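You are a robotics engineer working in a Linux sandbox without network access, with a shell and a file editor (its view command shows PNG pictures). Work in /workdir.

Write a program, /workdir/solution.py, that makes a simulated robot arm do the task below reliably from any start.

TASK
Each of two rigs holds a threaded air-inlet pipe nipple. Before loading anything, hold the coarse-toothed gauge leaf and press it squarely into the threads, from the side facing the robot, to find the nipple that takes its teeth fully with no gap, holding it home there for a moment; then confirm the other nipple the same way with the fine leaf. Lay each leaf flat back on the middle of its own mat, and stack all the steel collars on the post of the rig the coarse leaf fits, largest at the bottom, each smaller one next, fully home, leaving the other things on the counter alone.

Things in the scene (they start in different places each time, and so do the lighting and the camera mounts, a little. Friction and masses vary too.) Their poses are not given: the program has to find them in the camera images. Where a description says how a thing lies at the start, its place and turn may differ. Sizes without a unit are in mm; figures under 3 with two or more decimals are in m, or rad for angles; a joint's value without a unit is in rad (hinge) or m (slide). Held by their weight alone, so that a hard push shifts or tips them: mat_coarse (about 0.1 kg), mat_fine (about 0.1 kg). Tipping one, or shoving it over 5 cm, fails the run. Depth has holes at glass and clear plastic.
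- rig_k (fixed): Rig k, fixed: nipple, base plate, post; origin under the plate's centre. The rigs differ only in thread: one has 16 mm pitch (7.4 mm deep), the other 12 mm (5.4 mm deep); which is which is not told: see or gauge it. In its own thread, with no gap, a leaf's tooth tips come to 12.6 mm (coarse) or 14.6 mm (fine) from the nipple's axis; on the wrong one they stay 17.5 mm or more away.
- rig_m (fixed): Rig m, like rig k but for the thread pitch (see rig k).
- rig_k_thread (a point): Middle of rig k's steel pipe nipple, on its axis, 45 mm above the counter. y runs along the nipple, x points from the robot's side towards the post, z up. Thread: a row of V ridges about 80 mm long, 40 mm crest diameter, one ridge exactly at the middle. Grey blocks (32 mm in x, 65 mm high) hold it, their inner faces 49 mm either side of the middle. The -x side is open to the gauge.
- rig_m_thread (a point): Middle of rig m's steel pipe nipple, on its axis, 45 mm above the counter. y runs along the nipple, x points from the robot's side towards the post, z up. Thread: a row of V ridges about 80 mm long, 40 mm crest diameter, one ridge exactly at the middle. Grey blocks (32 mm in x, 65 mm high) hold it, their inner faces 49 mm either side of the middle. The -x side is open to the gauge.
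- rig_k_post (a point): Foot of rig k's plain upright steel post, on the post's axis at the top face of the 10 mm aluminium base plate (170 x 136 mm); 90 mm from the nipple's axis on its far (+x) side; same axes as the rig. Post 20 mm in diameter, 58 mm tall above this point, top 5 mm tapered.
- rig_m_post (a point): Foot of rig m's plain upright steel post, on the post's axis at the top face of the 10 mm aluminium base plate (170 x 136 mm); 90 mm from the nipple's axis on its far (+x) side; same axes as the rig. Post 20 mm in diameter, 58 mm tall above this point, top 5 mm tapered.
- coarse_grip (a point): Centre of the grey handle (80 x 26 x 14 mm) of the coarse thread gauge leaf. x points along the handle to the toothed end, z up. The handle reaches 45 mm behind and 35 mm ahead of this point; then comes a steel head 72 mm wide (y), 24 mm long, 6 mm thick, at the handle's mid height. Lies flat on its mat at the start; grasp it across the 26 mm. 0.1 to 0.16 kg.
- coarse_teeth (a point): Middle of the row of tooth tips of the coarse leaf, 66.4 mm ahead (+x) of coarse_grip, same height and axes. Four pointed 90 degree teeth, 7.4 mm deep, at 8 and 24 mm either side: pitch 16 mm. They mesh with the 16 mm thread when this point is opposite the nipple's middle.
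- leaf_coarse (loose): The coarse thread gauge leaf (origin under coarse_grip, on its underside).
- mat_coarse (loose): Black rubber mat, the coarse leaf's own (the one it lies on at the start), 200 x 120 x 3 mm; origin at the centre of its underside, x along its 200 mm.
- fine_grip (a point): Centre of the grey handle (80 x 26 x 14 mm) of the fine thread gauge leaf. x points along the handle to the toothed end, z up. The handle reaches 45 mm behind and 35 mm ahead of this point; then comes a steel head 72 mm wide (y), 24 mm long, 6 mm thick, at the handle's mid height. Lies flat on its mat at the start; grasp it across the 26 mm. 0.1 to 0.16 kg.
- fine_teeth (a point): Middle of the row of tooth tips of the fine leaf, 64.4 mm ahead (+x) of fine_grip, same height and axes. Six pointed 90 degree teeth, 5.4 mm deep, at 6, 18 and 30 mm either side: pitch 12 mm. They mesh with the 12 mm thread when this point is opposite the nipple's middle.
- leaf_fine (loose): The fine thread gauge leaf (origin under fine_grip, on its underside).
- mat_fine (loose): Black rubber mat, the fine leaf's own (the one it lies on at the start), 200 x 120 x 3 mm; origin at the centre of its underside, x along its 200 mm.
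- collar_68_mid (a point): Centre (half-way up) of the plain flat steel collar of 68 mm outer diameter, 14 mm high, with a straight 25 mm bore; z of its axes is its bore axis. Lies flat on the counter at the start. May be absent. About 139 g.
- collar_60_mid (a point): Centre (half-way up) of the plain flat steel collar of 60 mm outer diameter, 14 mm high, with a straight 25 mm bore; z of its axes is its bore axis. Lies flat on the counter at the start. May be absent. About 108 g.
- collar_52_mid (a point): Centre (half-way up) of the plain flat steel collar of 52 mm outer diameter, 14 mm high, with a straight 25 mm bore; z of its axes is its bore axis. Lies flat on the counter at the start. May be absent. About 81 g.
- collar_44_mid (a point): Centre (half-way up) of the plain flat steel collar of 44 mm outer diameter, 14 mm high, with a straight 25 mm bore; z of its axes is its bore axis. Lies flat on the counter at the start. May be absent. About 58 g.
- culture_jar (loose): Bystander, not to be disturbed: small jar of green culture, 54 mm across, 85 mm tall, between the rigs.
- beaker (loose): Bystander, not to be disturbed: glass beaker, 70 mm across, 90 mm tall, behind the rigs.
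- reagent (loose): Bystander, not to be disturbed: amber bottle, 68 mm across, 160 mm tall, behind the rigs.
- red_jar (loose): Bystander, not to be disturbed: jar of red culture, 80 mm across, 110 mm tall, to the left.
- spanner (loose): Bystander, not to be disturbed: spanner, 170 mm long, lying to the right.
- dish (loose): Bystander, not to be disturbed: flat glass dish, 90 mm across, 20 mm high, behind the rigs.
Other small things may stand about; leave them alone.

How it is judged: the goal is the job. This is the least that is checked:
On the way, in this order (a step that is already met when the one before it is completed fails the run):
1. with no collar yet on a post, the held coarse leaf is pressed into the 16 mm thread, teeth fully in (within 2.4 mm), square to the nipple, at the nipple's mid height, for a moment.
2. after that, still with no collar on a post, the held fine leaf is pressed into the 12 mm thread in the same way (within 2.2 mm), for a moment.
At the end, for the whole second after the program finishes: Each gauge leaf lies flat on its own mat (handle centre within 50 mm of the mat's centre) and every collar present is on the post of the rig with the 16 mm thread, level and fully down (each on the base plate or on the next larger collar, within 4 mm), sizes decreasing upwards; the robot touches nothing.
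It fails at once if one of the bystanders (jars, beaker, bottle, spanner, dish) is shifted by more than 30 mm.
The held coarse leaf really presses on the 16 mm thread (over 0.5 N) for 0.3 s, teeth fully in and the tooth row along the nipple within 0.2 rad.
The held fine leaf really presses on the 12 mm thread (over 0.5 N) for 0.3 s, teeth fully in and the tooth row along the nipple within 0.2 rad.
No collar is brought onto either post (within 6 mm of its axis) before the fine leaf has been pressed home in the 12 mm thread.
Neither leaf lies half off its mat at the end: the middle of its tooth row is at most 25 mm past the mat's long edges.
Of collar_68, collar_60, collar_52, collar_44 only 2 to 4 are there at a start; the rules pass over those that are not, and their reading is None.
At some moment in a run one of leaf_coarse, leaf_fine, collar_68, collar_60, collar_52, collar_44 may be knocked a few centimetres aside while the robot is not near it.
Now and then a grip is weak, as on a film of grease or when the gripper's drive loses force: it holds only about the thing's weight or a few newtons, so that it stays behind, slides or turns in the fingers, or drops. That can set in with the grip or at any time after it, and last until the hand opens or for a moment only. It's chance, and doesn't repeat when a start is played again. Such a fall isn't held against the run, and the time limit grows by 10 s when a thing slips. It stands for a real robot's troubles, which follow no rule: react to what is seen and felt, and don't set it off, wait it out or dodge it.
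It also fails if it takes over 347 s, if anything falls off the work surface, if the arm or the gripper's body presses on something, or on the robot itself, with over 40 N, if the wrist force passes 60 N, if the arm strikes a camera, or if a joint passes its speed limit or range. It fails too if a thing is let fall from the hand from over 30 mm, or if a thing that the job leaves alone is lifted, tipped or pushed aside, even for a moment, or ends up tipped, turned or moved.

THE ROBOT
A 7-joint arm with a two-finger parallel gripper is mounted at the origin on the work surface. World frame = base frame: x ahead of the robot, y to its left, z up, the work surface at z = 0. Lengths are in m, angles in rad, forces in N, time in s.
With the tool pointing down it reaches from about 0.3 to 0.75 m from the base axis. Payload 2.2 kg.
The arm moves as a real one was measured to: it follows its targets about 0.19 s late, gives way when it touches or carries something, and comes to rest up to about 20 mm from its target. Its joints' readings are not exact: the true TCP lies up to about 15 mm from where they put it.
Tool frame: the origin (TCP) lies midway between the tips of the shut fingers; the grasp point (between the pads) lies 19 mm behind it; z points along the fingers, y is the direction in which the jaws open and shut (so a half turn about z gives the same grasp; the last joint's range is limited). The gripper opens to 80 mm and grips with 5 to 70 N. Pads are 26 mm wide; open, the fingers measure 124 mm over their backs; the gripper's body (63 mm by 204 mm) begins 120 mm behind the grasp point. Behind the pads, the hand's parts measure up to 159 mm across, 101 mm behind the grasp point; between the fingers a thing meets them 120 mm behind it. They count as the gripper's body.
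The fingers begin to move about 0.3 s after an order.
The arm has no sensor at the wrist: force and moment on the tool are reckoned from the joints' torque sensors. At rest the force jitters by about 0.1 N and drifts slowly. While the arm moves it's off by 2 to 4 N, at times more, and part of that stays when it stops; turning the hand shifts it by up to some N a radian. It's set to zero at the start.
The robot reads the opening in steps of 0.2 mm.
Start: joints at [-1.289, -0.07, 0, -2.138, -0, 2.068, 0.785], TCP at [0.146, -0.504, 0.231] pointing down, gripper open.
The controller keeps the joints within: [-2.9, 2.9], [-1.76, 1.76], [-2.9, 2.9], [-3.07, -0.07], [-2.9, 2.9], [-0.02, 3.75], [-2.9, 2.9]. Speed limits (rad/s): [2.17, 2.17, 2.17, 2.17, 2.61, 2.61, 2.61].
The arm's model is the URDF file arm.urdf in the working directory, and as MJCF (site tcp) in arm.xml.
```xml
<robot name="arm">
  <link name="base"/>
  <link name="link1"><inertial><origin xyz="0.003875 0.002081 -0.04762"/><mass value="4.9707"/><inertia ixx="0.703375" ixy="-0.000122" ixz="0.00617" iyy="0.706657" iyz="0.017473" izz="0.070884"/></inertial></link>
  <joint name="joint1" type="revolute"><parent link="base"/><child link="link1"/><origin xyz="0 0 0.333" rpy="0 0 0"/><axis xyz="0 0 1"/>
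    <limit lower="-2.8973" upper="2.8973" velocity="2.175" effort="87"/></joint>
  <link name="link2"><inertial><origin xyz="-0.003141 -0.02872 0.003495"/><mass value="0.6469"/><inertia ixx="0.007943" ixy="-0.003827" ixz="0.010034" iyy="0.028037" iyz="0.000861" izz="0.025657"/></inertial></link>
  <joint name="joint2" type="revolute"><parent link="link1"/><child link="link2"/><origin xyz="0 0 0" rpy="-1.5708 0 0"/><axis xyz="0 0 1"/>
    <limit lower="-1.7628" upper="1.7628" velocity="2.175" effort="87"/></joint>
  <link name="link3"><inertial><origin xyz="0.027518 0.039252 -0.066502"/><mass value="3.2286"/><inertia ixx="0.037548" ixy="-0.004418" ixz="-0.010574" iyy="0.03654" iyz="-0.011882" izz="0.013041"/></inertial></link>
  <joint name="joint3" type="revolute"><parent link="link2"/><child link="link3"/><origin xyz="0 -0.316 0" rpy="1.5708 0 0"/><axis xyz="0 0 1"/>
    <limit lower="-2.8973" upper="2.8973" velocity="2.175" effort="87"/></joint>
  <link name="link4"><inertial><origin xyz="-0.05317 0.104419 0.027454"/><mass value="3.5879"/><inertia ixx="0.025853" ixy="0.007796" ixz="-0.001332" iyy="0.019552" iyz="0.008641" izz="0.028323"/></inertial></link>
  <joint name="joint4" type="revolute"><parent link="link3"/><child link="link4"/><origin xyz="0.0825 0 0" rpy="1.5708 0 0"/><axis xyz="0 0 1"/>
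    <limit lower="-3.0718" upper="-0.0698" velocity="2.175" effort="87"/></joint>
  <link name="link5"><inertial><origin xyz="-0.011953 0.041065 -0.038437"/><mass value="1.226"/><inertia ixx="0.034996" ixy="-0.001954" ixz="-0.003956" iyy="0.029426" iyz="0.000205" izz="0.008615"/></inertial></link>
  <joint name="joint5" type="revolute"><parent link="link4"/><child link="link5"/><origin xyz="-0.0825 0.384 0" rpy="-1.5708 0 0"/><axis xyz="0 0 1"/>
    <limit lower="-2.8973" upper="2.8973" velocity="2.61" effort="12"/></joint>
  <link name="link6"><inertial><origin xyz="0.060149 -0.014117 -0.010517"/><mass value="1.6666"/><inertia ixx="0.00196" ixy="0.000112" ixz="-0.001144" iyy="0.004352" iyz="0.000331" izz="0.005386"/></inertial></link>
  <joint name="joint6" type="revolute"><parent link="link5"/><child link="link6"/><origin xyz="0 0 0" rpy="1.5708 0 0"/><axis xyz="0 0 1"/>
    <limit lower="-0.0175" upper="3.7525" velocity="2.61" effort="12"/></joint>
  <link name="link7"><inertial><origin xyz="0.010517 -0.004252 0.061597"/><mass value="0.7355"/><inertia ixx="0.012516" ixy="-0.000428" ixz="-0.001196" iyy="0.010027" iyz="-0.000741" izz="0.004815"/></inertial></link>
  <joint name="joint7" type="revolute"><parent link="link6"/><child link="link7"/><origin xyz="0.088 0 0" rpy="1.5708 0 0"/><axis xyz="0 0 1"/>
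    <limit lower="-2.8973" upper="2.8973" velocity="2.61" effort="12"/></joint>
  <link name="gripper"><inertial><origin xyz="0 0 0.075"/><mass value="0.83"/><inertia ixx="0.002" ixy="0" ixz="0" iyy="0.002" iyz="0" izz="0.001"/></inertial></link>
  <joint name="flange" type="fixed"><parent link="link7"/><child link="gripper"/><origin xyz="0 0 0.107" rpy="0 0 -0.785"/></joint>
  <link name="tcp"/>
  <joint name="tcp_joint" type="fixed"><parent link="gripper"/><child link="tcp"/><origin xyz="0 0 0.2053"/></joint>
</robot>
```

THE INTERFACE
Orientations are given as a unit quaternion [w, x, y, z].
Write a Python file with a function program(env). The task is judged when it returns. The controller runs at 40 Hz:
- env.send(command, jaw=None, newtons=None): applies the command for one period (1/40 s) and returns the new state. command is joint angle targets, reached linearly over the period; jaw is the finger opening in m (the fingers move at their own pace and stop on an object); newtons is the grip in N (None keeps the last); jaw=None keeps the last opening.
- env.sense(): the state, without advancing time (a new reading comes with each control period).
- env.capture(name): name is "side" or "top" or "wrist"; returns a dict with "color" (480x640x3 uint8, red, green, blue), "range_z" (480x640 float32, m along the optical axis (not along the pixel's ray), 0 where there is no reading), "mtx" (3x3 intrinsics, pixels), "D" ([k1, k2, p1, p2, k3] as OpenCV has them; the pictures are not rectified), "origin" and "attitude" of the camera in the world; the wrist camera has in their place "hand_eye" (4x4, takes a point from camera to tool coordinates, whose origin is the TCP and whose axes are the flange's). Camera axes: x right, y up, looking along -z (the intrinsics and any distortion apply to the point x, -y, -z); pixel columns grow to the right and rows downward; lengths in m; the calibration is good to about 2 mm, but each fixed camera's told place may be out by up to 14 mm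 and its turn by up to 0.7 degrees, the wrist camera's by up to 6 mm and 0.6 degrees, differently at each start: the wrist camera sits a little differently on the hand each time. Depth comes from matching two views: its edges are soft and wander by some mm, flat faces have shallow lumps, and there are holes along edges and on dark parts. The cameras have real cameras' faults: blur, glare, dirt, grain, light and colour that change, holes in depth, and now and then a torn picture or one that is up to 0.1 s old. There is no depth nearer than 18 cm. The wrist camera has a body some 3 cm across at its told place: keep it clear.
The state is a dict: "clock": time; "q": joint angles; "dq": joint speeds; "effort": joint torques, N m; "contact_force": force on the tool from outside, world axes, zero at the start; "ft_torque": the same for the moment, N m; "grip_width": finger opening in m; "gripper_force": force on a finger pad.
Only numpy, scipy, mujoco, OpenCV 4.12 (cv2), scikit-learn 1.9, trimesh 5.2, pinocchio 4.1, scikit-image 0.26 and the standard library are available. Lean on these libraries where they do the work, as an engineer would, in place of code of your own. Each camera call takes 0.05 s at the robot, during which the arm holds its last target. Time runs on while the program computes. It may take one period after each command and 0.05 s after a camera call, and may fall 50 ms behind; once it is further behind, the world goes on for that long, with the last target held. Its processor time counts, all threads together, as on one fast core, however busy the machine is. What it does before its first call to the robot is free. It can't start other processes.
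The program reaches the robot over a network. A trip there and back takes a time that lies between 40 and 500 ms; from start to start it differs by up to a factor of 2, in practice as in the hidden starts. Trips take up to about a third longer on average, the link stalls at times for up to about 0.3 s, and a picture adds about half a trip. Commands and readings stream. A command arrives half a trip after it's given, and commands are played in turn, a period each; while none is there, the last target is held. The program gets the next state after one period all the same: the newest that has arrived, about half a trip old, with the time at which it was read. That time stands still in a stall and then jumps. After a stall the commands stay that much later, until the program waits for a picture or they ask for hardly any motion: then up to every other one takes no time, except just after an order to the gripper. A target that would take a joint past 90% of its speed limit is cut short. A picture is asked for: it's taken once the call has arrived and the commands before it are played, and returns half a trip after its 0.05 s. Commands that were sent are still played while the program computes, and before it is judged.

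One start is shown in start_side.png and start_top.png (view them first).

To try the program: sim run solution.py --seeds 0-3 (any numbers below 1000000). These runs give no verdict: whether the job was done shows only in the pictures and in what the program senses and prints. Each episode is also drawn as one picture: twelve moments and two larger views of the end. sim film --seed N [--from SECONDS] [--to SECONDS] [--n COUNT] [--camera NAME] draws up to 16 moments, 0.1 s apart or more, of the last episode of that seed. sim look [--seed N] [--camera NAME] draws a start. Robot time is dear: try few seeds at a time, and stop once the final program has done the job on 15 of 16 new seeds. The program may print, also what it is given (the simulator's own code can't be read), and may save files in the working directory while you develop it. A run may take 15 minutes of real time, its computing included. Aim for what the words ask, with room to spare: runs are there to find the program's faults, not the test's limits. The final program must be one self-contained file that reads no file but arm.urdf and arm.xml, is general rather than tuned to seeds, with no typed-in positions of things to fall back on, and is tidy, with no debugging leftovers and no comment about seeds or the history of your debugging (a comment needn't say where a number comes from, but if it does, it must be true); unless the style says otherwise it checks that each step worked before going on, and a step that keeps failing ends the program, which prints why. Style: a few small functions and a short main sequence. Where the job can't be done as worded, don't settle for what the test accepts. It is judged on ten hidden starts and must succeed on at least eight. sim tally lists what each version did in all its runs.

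View /workdir/start_side.png

View /workdir/start_top.png

```bash
cd /workdir; ls -la; cat arm.xml; sim --help; nproc; python -V
```

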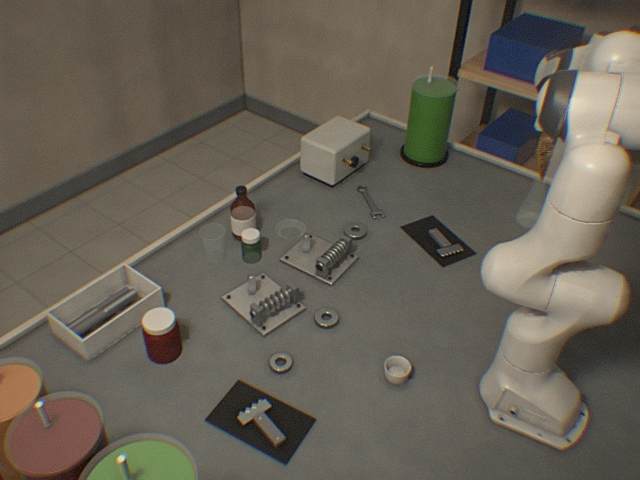

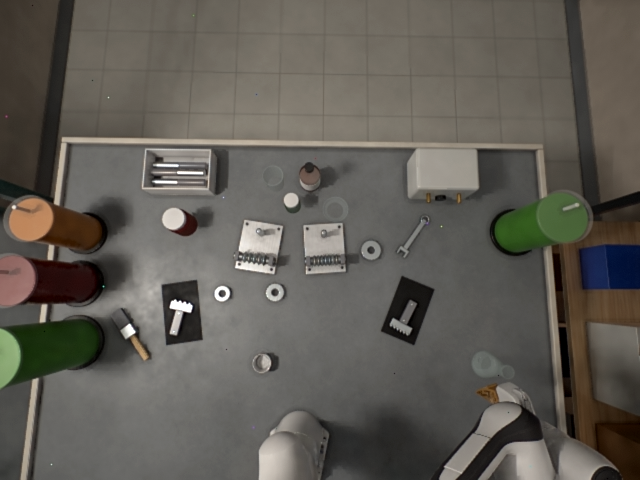

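```text
total 804
drwxr-xr-x  3 agent agent   4096 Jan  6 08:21 .
drwxr-xr-x 23 root  root    4096 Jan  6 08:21 ..
-rw-r--r--  1 agent agent   3568 Jan  1  1970 arm.urdf
-rw-r--r--  1 agent agent   2540 Jan  1  1970 arm.xml
drwxr-xr-x  2 agent agent   4096 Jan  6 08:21 pics
-rw-r--r--  1 agent agent 468737 Jan  1  1970 start_side.png
-rw-r--r--  1 agent agent 330855 Jan  1  1970 start_top.png
<mujoco model="arm">
  <compiler angle="radian" eulerseq="XYZ"/>
  <worldbody>
    <body name="link1" pos="0 0 0.333" euler="0 0 0">
      <joint name="joint1" axis="0 0 1" range="-2.8973 2.8973" armature="0.0796"/>
      <inertial pos="0.003875 0.002081 -0.04762" mass="4.9707" fullinertia="0.703375 0.706657 0.070884 -0.000122 0.00617 0.017473"/>
      <body name="link2" pos="0 0 0" euler="-1.5708 0 0">
        <joint name="joint2" axis="0 0 1" range="-1.7628 1.7628" armature="0.0638"/>
        <inertial pos="-0.003141 -0.02872 0.003495" mass="0.6469" fullinertia="0.007943 0.028037 0.025657 -0.003827 0.010034 0.000861"/>
        <body name="link3" pos="0 -0.316 0" euler="1.5708 0 0">
          <joint name="joint3" axis="0 0 1" range="-2.8973 2.8973" armature="0.0486"/>
          <inertial pos="0.027518 0.039252 -0.066502" mass="3.2286" fullinertia="0.037548 0.03654 0.013041 -0.004418 -0.010574 -0.011882"/>
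          <body name="link4" pos="0.0825 0 0" euler="1.5708 0 0">
            <joint name="joint4" axis="0 0 1" range="-3.0718 -0.0698" armature="0.003"/>
            <inertial pos="-0.05317 0.104419 0.027454" mass="3.5879" fullinertia="0.025853 0.019552 0.028323 0.007796 -0.001332 0.008641"/>
            <body name="link5" pos="-0.0825 0.384 0" euler="-1.5708 0 0">
              <joint name="joint5" axis="0 0 1" range="-2.8973 2.8973" armature="0.0366"/>
              <inertial pos="-0.011953 0.041065 -0.038437" mass="1.226" fullinertia="0.034996 0.029426 0.008615 -0.001954 -0.003956 0.000205"/>
              <body name="link6" pos="0 0 0" euler="1.5708 0 0">
                <joint name="joint6" axis="0 0 1" range="-0.0175 3.7525" armature="0.018"/>
                <inertial pos="0.060149 -0.014117 -0.010517" mass="1.6666" fullinertia="0.00196 0.004352 0.005386 0.000112 -0.001144 0.000331"/>
                <body name="link7" pos="0.088 0 0" euler="1.5708 0 0">
                  <joint name="joint7" axis="0 0 1" range="-2.8973 2.8973" armature="0.0182"/>
                  <inertial pos="0.010517 -0.004252 0.061597" mass="0.7355" fullinertia="0.012516 0.010027 0.004815 -0.000428 -0.001196 -0.000741"/>
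                  <body name="gripper" pos="0 0 0.107" euler="0 0 -0.785">
                    <inertial pos="0 0 0.075" mass="0.83" diaginertia="0.002 0.002 0.001"/>
                    <site name="tcp" pos="0 0 0.2053"/>
                  </body>
                </body>
              </body>
            </body>
          </body>
        </body>
      </body>
    </body>
  </worldbody>
</mujoco>usage: sim [-h] {run,look,film,tally} ...

positional arguments:
  {run,look,film,tally}

options:
  -h, --help            show this help message and exit
4
Python 3.13.15
```

```bash
cd /workdir; sim run --help; sim look --help; sim film --help; sim tally; ls pics; for s in 1 2 3 4 5 6; do sim look --seed $s --camera top; done; sim look --seed 1 --camera wrist
```

```text
usage: sim run [-h] [--seeds SEEDS] [--film] program

positional arguments:
  program

options:
  -h, --help     show this help message and exit
  --seeds SEEDS
  --film
usage: sim look [-h] [--seed SEED] [--camera CAMERA]

options:
  -h, --help       show this help message and exit
  --seed SEED
  --camera CAMERA
usage: sim film [-h] [--seed SEED] [--from START] [--to STOP] [--n N]
                [--camera CAMERA]

options:
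  -h, --help       show this help message and exit
  --seed SEED
  --from START
  --to STOP
  --n N
  --camera CAMERA
no runs yet
picture: /workdir/pics/look_1.png
picture: /workdir/pics/look_2.png
picture: /workdir/pics/look_3.png
picture: /workdir/pics/look_4.png
picture: /workdir/pics/look_5.png
picture: /workdir/pics/look_6.png
picture: /workdir/pics/look_7.png
```

```bash
cd /workdir; python -c "
import cv2,numpy as np
ims=[cv2.imread(f'pics/look_{i}.png') for i in range(1,7)]
print(ims[0].shape)
ims=[cv2.resize(i,(640,480)) for i in ims]
cv2.imwrite('m.png',np.vstack([np.hstack(ims[:3]),np.hstack(ims[3:])]))"
```

View /workdir/m.png

View /workdir/pics/look_7.png

```text
(480, 640, 3)
```

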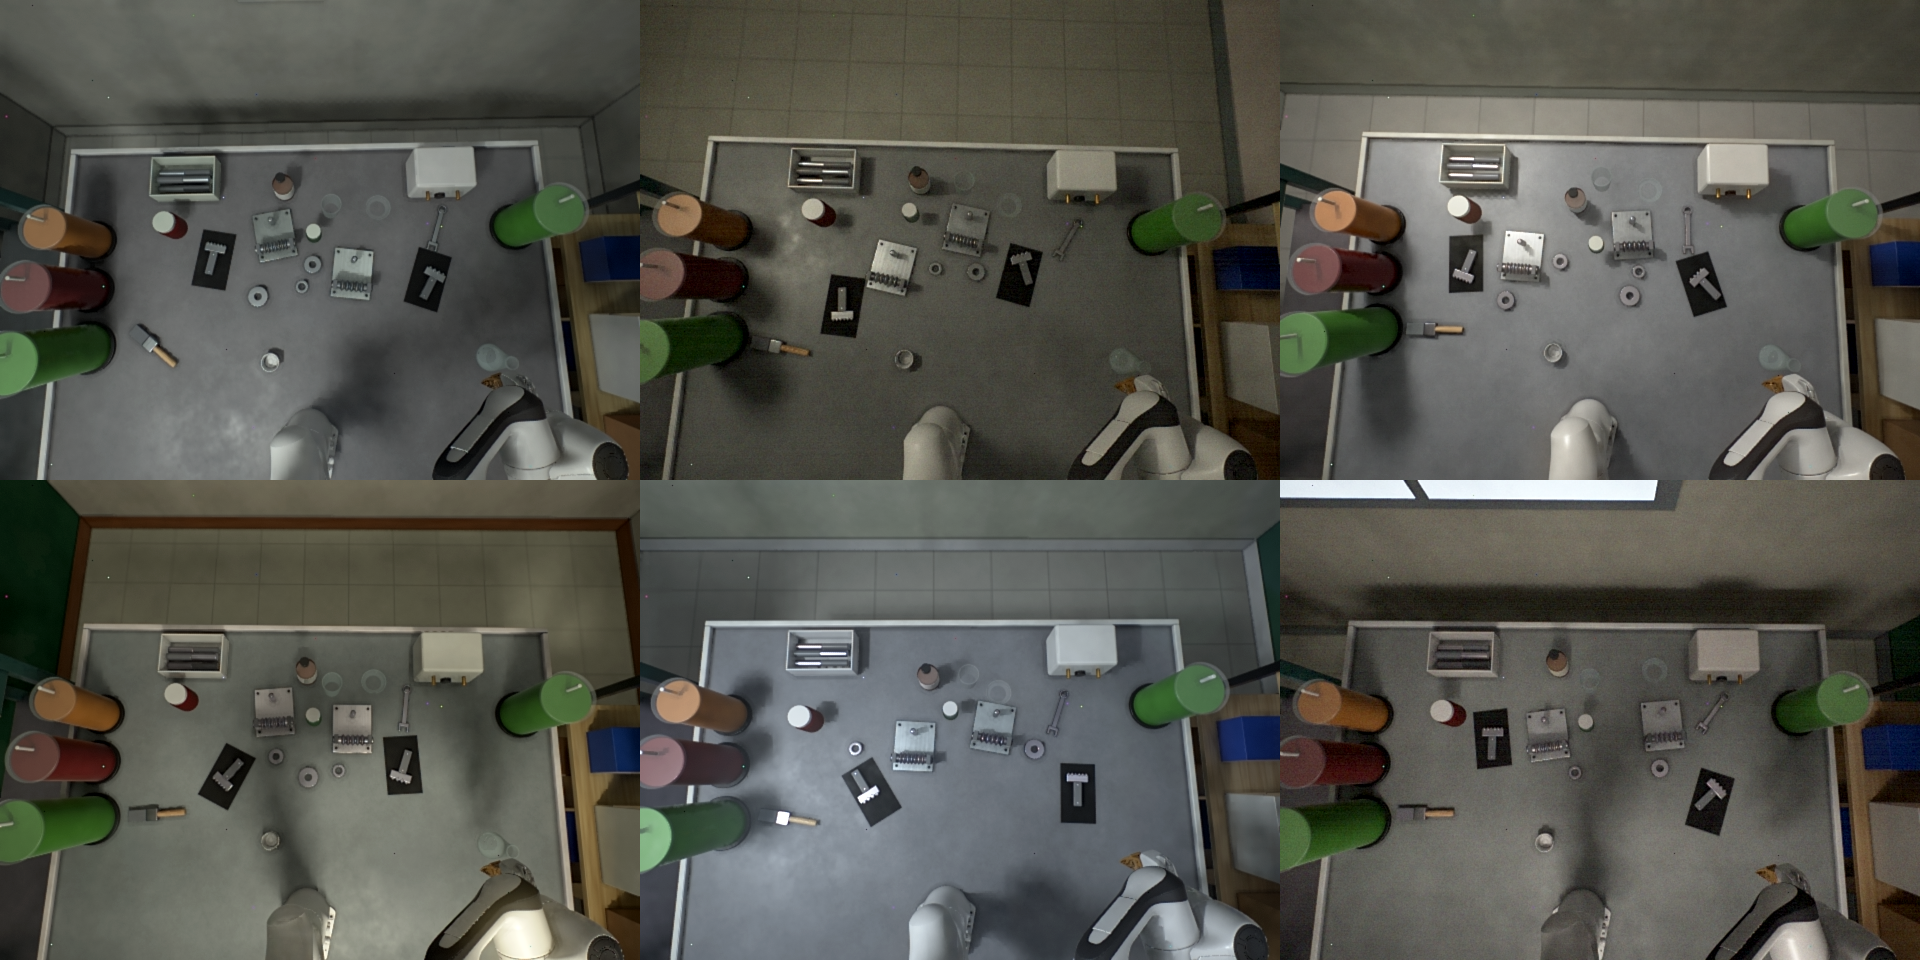

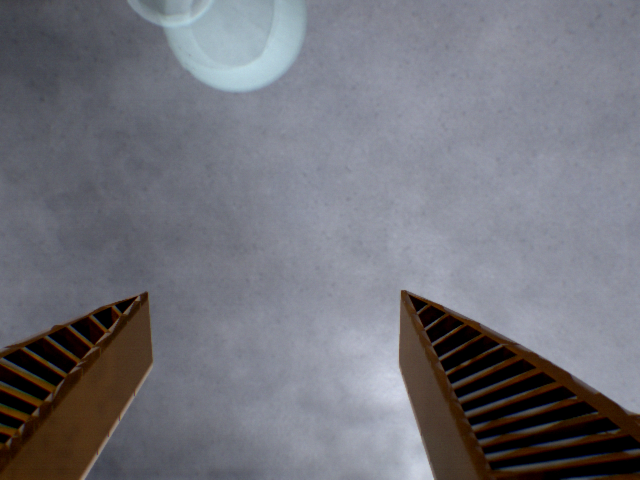

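```bash
mkdir -p /workdir/d; cd /workdir; cat > kin.py <<'E'
import numpy as np, mujoco, cv2, pickle
from scipy.spatial.transform import Rotation as Rot
M=mujoco.MjModel.from_xml_path('arm.xml'); Dt=mujoco.MjData(M)
Q0=np.array([0,-0.07,0,-2.138,0,2.068,0.785])
def fk(q):
    Dt.qpos[:]=q; mujoco.mj_kinematics(M,Dt)
    T=np.eye(4); T[:3,:3]=Dt.site_xmat[0].reshape(3,3); T[:3,3]=Dt.site_xpos[0]; return T
def jac(q):
    fk(q); mujoco.mj_comPos(M,Dt); J=np.zeros((6,7)); mujoco.mj_jacSite(M,Dt,J[:3],J[3:],0); return J
def ik(T,q):
    q=np.array(q,float)
    for i in range(60):
        C=fk(q); e=np.r_[T[:3,3]-C[:3,3],Rot.from_matrix(T[:3,:3]@C[:3,:3].T).as_rotvec()]
        if np.abs(e).max()<1e-6: break
        J=jac(q); J[:,2]=0
        q+=np.clip(J.T@np.linalg.solve(J@J.T+1e-5*np.eye(6),e),-.3,.3)
    return q
def down(x,y,z,yaw):
    T=np.eye(4); T[:3,:3]=Rot.from_euler('z',yaw).as_matrix()@np.diag([1,-1,-1]); T[:3,3]=x,y,z; return T
E
cat kin.py > probe.py; cat >> probe.py <<'E'
def program(env):
    log=[]; pics=[]
    s=env.sense(); qc=np.array(s['q']); print(s, fk(qc))
    def cap(n):
        c=env.capture(n); c['state']=env.sense(); c['name']=n; pics.append(c)
    def send(q,**k):
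        s=env.send(q,**k); log.append((q.copy(),s)); return s
    def go(T,dur,hold=1.5,**k):
        nonlocal qc
        q1=ik(T,qc); n=int(dur*40)
        for i in range(1,n+1):
            u=i/n; send(qc+(q1-qc)*(10*u**3-15*u**4+6*u**5),**k)
        qc=q1
        for i in range(int(hold*40)): s=send(qc,**k)
        print(round(s['clock'],2),np.round(1000*(fk(s['q'])[:3,3]-T[:3,3]),1),np.round(s['q']-qc,4),np.round(s['contact_force'],1),s['grip_width'])
    for n in ('top','top','top','side','wrist'): cap(n)
    for w in (0.0,0.026,0.05,0.08):
        for i in range(50): s=send(qc,jaw=w)
        cap('wrist')
    go(down(.146,-.504,.32,-1.289),1)
    for p in [(.4,-.33,.25,-.3),(.4,-.33,.12,-.3),(.45,-.13,.25,0),(.45,-.13,.14,0),(.45,.13,.25,0),(.45,.13,.14,0),(.45,.13,.14,1.57),(.45,.13,.14,-1.2),(.4,.33,.25,.3),(.4,.33,.12,.3)]:
        go(down(*p),2); cap('wrist')
    import time
    pickle.dump((log,pics),open(f'd/probe_{int(time.time())}.pkl','wb'))
E
time sim run probe.py --seeds 1-2; ls d
```

```text
seed 1: ran (47.83 s, 0.05 s of it while the program computed)
  peaks (forces smoothed over 0.04 s; joint_speed as a share of its limit): {'wrist_N': 0.99, 'joint_speed': 0.79}
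  printed:
    {'clock': 0.0, 'q': array([-1.28899994e+00, -6.64774188e-02,  2.74477189e-07, -2.13794631e+00,
            3.89785502e-07,  2.06785737e+00,  7.84999391e-01]), 'dq': array([-0.00089305, -0.00018448,  0.00133821,  0.00080544,  0.00075793,
            0.00055454,  0.00050856]), 'effort': array([-6.10819663e-03, -2.84419102e+01, -6.37518786e-02,  2.29621506e+01,
            5.71735782e-01,  2.47964438e+00,  1.59194002e-02]), 'contact_force': array([0., 0., 0.]), 'ft_torque': array([ 0.00628982, -0.01439081,  0.00425767]), 'gripper_force': 0.0, 'grip_width': 0.080605} [[ 2.78080963e-01 -9.60557122e-01 -9.96947414e-04  1.45904425e-01]
     [-9.60550850e-01 -2.78082750e-01  3.47120041e-03 -5.03971614e-01]
     [-3.61152015e-03 -7.65606748e-06 -9.99993478e-01  2.29214515e-01]
     [ 0.00000000e+00  0.00000000e+00  0.00000000e+00  1.00000000e+00]]
    9.29 [ 0.9 -3.4 -6.9] [-0.0002  0.0031  0.     -0.0163  0.      0.0293 -0.0002] [0.1 1.5 0.7] 0.0799
    12.78 [-1.1  2.  -1.1] [ 0.0002  0.0092  0.0015  0.0114  0.     -0.0192  0.0229] [1.1 2.3 0.6] 0.0799
    16.51 [-1.1  2.1 -0.8] [ 0.0002  0.0066  0.0015  0.0104  0.     -0.0198  0.0229] [1.8 2.8 0.3] 0.0799
    20.23 [ 6.  -3.7 -6.7] [-0.0053  0.0211  0.0015  0.0021  0.      0.0249 -0.0219] [ 2.2  1.8 -0.5] 0.0799
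    23.92 [-3.  -1.  -0.3] [-0.0053  0.0052  0.0015  0.0091  0.     -0.0199 -0.0219] [2.1 6.5 2.3] 0.0799
    27.59 [ 3.9 -0.6 -9.7] [-0.0048  0.0132  0.0015 -0.0138  0.      0.0334 -0.0234] [ 3.   3.1 -1.3] 0.0799
    31.33 [-2.2 -2.3 -0.4] [-0.0048  0.0053  0.0015  0.0091  0.     -0.0205 -0.023 ] [1.3 6.2 0.8] 0.0799
    35.02 [-2.3 -1.  -0.3] [-0.0021  0.0053  0.0015  0.0091  0.     -0.0198  0.0214] [-2.4  6.5  0.6] 0.0799
    38.72 [-2.7 -1.2 -0.7] [-0.0021  0.0053  0.0014  0.0083  0.     -0.0197 -0.0213] [1.8 1.8 0.2] 0.0799
    42.43 [-0.6  0.  -6.1] [-0.0005 -0.0077  0.0014 -0.0277  0.      0.0329  0.0222] [0.4 5.7 0.9] 0.0799
    46.15 [-2.2 -1.2 -0.9] [-0.0006  0.0068  0.0014  0.0105  0.     -0.0207  0.0222] [1.5 4.8 1.1] 0.0799
seed 2: ran (47.34 s, 0.24 s of it while the program computed)
  peaks (forces smoothed over 0.04 s; joint_speed as a share of its limit): {'wrist_N': 1.47, 'joint_speed': 0.79}
  printed:
    {'clock': 0.0, 'q': array([-1.28899775e+00, -6.64773629e-02,  1.32473255e-06, -2.13794484e+00,
           -1.38683844e-06,  2.06785868e+00,  7.85000480e-01]), 'dq': array([ 6.84286108e-04,  2.41574786e-04,  8.25207778e-04, -8.96823071e-04,
            6.26110338e-04,  9.68285670e-06,  1.78479238e-04]), 'effort': array([-7.38181401e-03, -2.84495794e+01, -7.62395716e-02,  2.29521134e+01,
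            5.66581996e-01,  2.47700241e+00,  7.01261776e-03]), 'contact_force': array([0., 0., 0.]), 'ft_torque': array([ 0.00158407,  0.00826419, -0.00450099]), 'gripper_force': 0.0, 'grip_width': 0.080605} [[ 2.78083852e-01 -9.60556285e-01 -9.97767300e-04  1.45905944e-01]
     [-9.60550024e-01 -2.78085642e-01  3.46812376e-03 -5.03972246e-01]
     [-3.60879283e-03 -6.02380984e-06 -9.99993488e-01  2.29215282e-01]
     [ 0.00000000e+00  0.00000000e+00  0.00000000e+00  1.00000000e+00]]
    9.01 [ 0.9 -3.4 -6.9] [-0.0002  0.0031 -0.     -0.0163  0.      0.0293 -0.0002] [ 0.6 -1.7 -1.5] 0.0799
    12.52 [-1.1  2.  -1.1] [ 0.0001  0.0093  0.0016  0.0115  0.     -0.0192  0.0229] [-0.1 -1.3  0.6] 0.0799
    16.18 [-1.1  2.1 -0.8] [ 0.0001  0.0066  0.0016  0.0104  0.     -0.0198  0.0229] [-1.1  1.3  0.6] 0.0799
    19.83 [ 6.1 -3.7 -6.7] [-0.0054  0.0211  0.0016  0.0022  0.      0.0249 -0.0219] [-0.4  1.3 -1.3] 0.0799
    23.49 [-3.  -1.  -0.3] [-0.0054  0.0052  0.0016  0.0091  0.     -0.0199 -0.0219] [0.1 0.5 1.5] 0.0799
    27.15 [ 3.9 -0.3 -9.7] [-0.0044  0.0135  0.0016 -0.0134  0.      0.0333 -0.0231] [ 0.3 -2.5 -0.7] 0.0799
    30.63 [-2.3 -2.  -0.4] [-0.0044  0.0054  0.0016  0.0092  0.     -0.0205 -0.0227] [-1.7  0.   2. ] 0.0799
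    34.61 [-2.3 -1.  -0.4] [-0.0023  0.0054  0.0016  0.0092  0.     -0.0198  0.0214] [-2.4  0.2 -0. ] 0.0799
    38.26 [-2.7 -1.2 -0.7] [-0.0023  0.0054  0.0015  0.0083  0.     -0.0197 -0.0213] [1.5 0.5 1. ] 0.0799
    41.92 [-0.6  0.1 -6.1] [-0.0006 -0.0076  0.0015 -0.0277  0.      0.0329  0.0222] [-0.4  1.2 -1.9] 0.0799
    45.49 [-2.3 -1.3 -0.3] [-0.0006  0.0049  0.0015  0.0098  0.     -0.0215  0.0222] [-1.2  1.   1.4] 0.0799
seed 1 drawn, picture: /workdir/pics/film_2_1.png
seed 2 drawn, picture: /workdir/pics/film_2_2.png
2 run
probe_1799223875.pkl
probe_1799223877.pkl

real	1m23.314s
user	0m0.026s
sys	0m0.018s
```

```bash
cd /workdir; cat > v1.py <<'E'
import pickle,glob,cv2,numpy as np,sys
np.set_printoptions(precision=4,suppress=True,linewidth=150)
for k,f in enumerate(sorted(glob.glob('d/probe_*.pkl'))):
    log,pics=pickle.load(open(f,'rb'))
    for i in (0,3,4): print({a:b for a,b in pics[i].items() if a not in('color','range_z','state')})
    ims=[p['color'][...,::-1] for p in pics[5:9]+pics[9:17]]
    cv2.imwrite(f'm{k}.png',np.vstack([np.hstack(ims[i:i+3]) for i in (0,3,6,9)]))
    def dv(z):
        m=np.percentile(z[z>0],70); return cv2.applyColorMap(np.uint8(np.clip((m+.03-z)/.13,0,1)*255*(z>0)),cv2.COLORMAP_TURBO)
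    ims=[dv(p['range_z']) for p in [pics[0]]+pics[7:8]+pics[9:19]]
    cv2.imwrite(f'z{k}.png',np.vstack([np.hstack(ims[i:i+3]) for i in (0,3,6,9)]))
E
python v1.py; python -c "import matplotlib; print(matplotlib.__version__)"
```

View /workdir/m0.png

View /workdir/z0.png

```text
{'mtx': array([[348.24,   0.  , 324.18],
       [  0.  , 348.24, 243.7 ],
       [  0.  ,   0.  ,   1.  ]]), 'D': array([0., 0., 0., 0., 0.]), 'origin': array([ 0.4276, -0.0382,  1.2186]), 'attitude': array([ 0.7102,  0.0473, -0.0643, -0.6995]), 'name': 'top'}
{'mtx': array([[612.4   ,   0.    , 319.5   ],
       [  0.    , 612.4   , 236.9667],
       [  0.    ,   0.    ,   1.    ]]), 'D': array([0.0297, 0.    , 0.    , 0.    , 0.    ]), 'origin': array([-0.1592,  0.9495,  1.1048]), 'attitude': array([-0.2923, -0.1402,  0.4048,  0.855 ]), 'name': 'side'}
{'mtx': array([[606.3,   0. , 316.5],
       [  0. , 606.3, 245. ],
       [  0. ,   0. ,   1. ]]), 'D': array([0.0227, 0.    , 0.    , 0.    , 0.    ]), 'hand_eye': array([[-0.0002,  0.9715,  0.2371,  0.0701],
       [ 1.    ,  0.    ,  0.0007,  0.0093],
       [ 0.0007,  0.2371, -0.9715, -0.1853],
       [ 0.    ,  0.    ,  0.    ,  1.    ]]), 'name': 'wrist'}
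{'mtx': array([[348.24,   0.  , 324.18],
       [  0.  , 348.24, 243.7 ],
       [  0.  ,   0.  ,   1.  ]]), 'D': array([0., 0., 0., 0., 0.]), 'origin': array([ 0.4092, -0.0514,  1.2044]), 'attitude': array([-0.6976, -0.059 ,  0.0536,  0.712 ]), 'name': 'top'}
{'mtx': array([[612.4   ,   0.    , 319.5   ],
       [  0.    , 612.4   , 236.9667],
       [  0.    ,   0.    ,   1.    ]]), 'D': array([0.0297, 0.    , 0.    , 0.    , 0.    ]), 'origin': array([-0.1577,  0.9407,  1.0817]), 'attitude': array([-0.2791, -0.1392,  0.4039,  0.86  ]), 'name': 'side'}
{'mtx': array([[606.3,   0. , 316.5],
       [  0. , 606.3, 245. ],
       [  0. ,   0. ,   1. ]]), 'D': array([0.0227, 0.    , 0.    , 0.    , 0.    ]), 'hand_eye': array([[-0.0002,  0.9715,  0.2371,  0.0701],
       [ 1.    ,  0.    ,  0.0007,  0.0093],
       [ 0.0007,  0.2371, -0.9715, -0.1853],
       [ 0.    ,  0.    ,  0.    ,  1.    ]]), 'name': 'wrist'}
Traceback (most recent call last):
  File "<string>", line 1, in <module>
    import matplotlib; print(matplotlib.__version__)
    ^^^^^^^^^^^^^^^^^
ModuleNotFoundError: No module named 'matplotlib'
```

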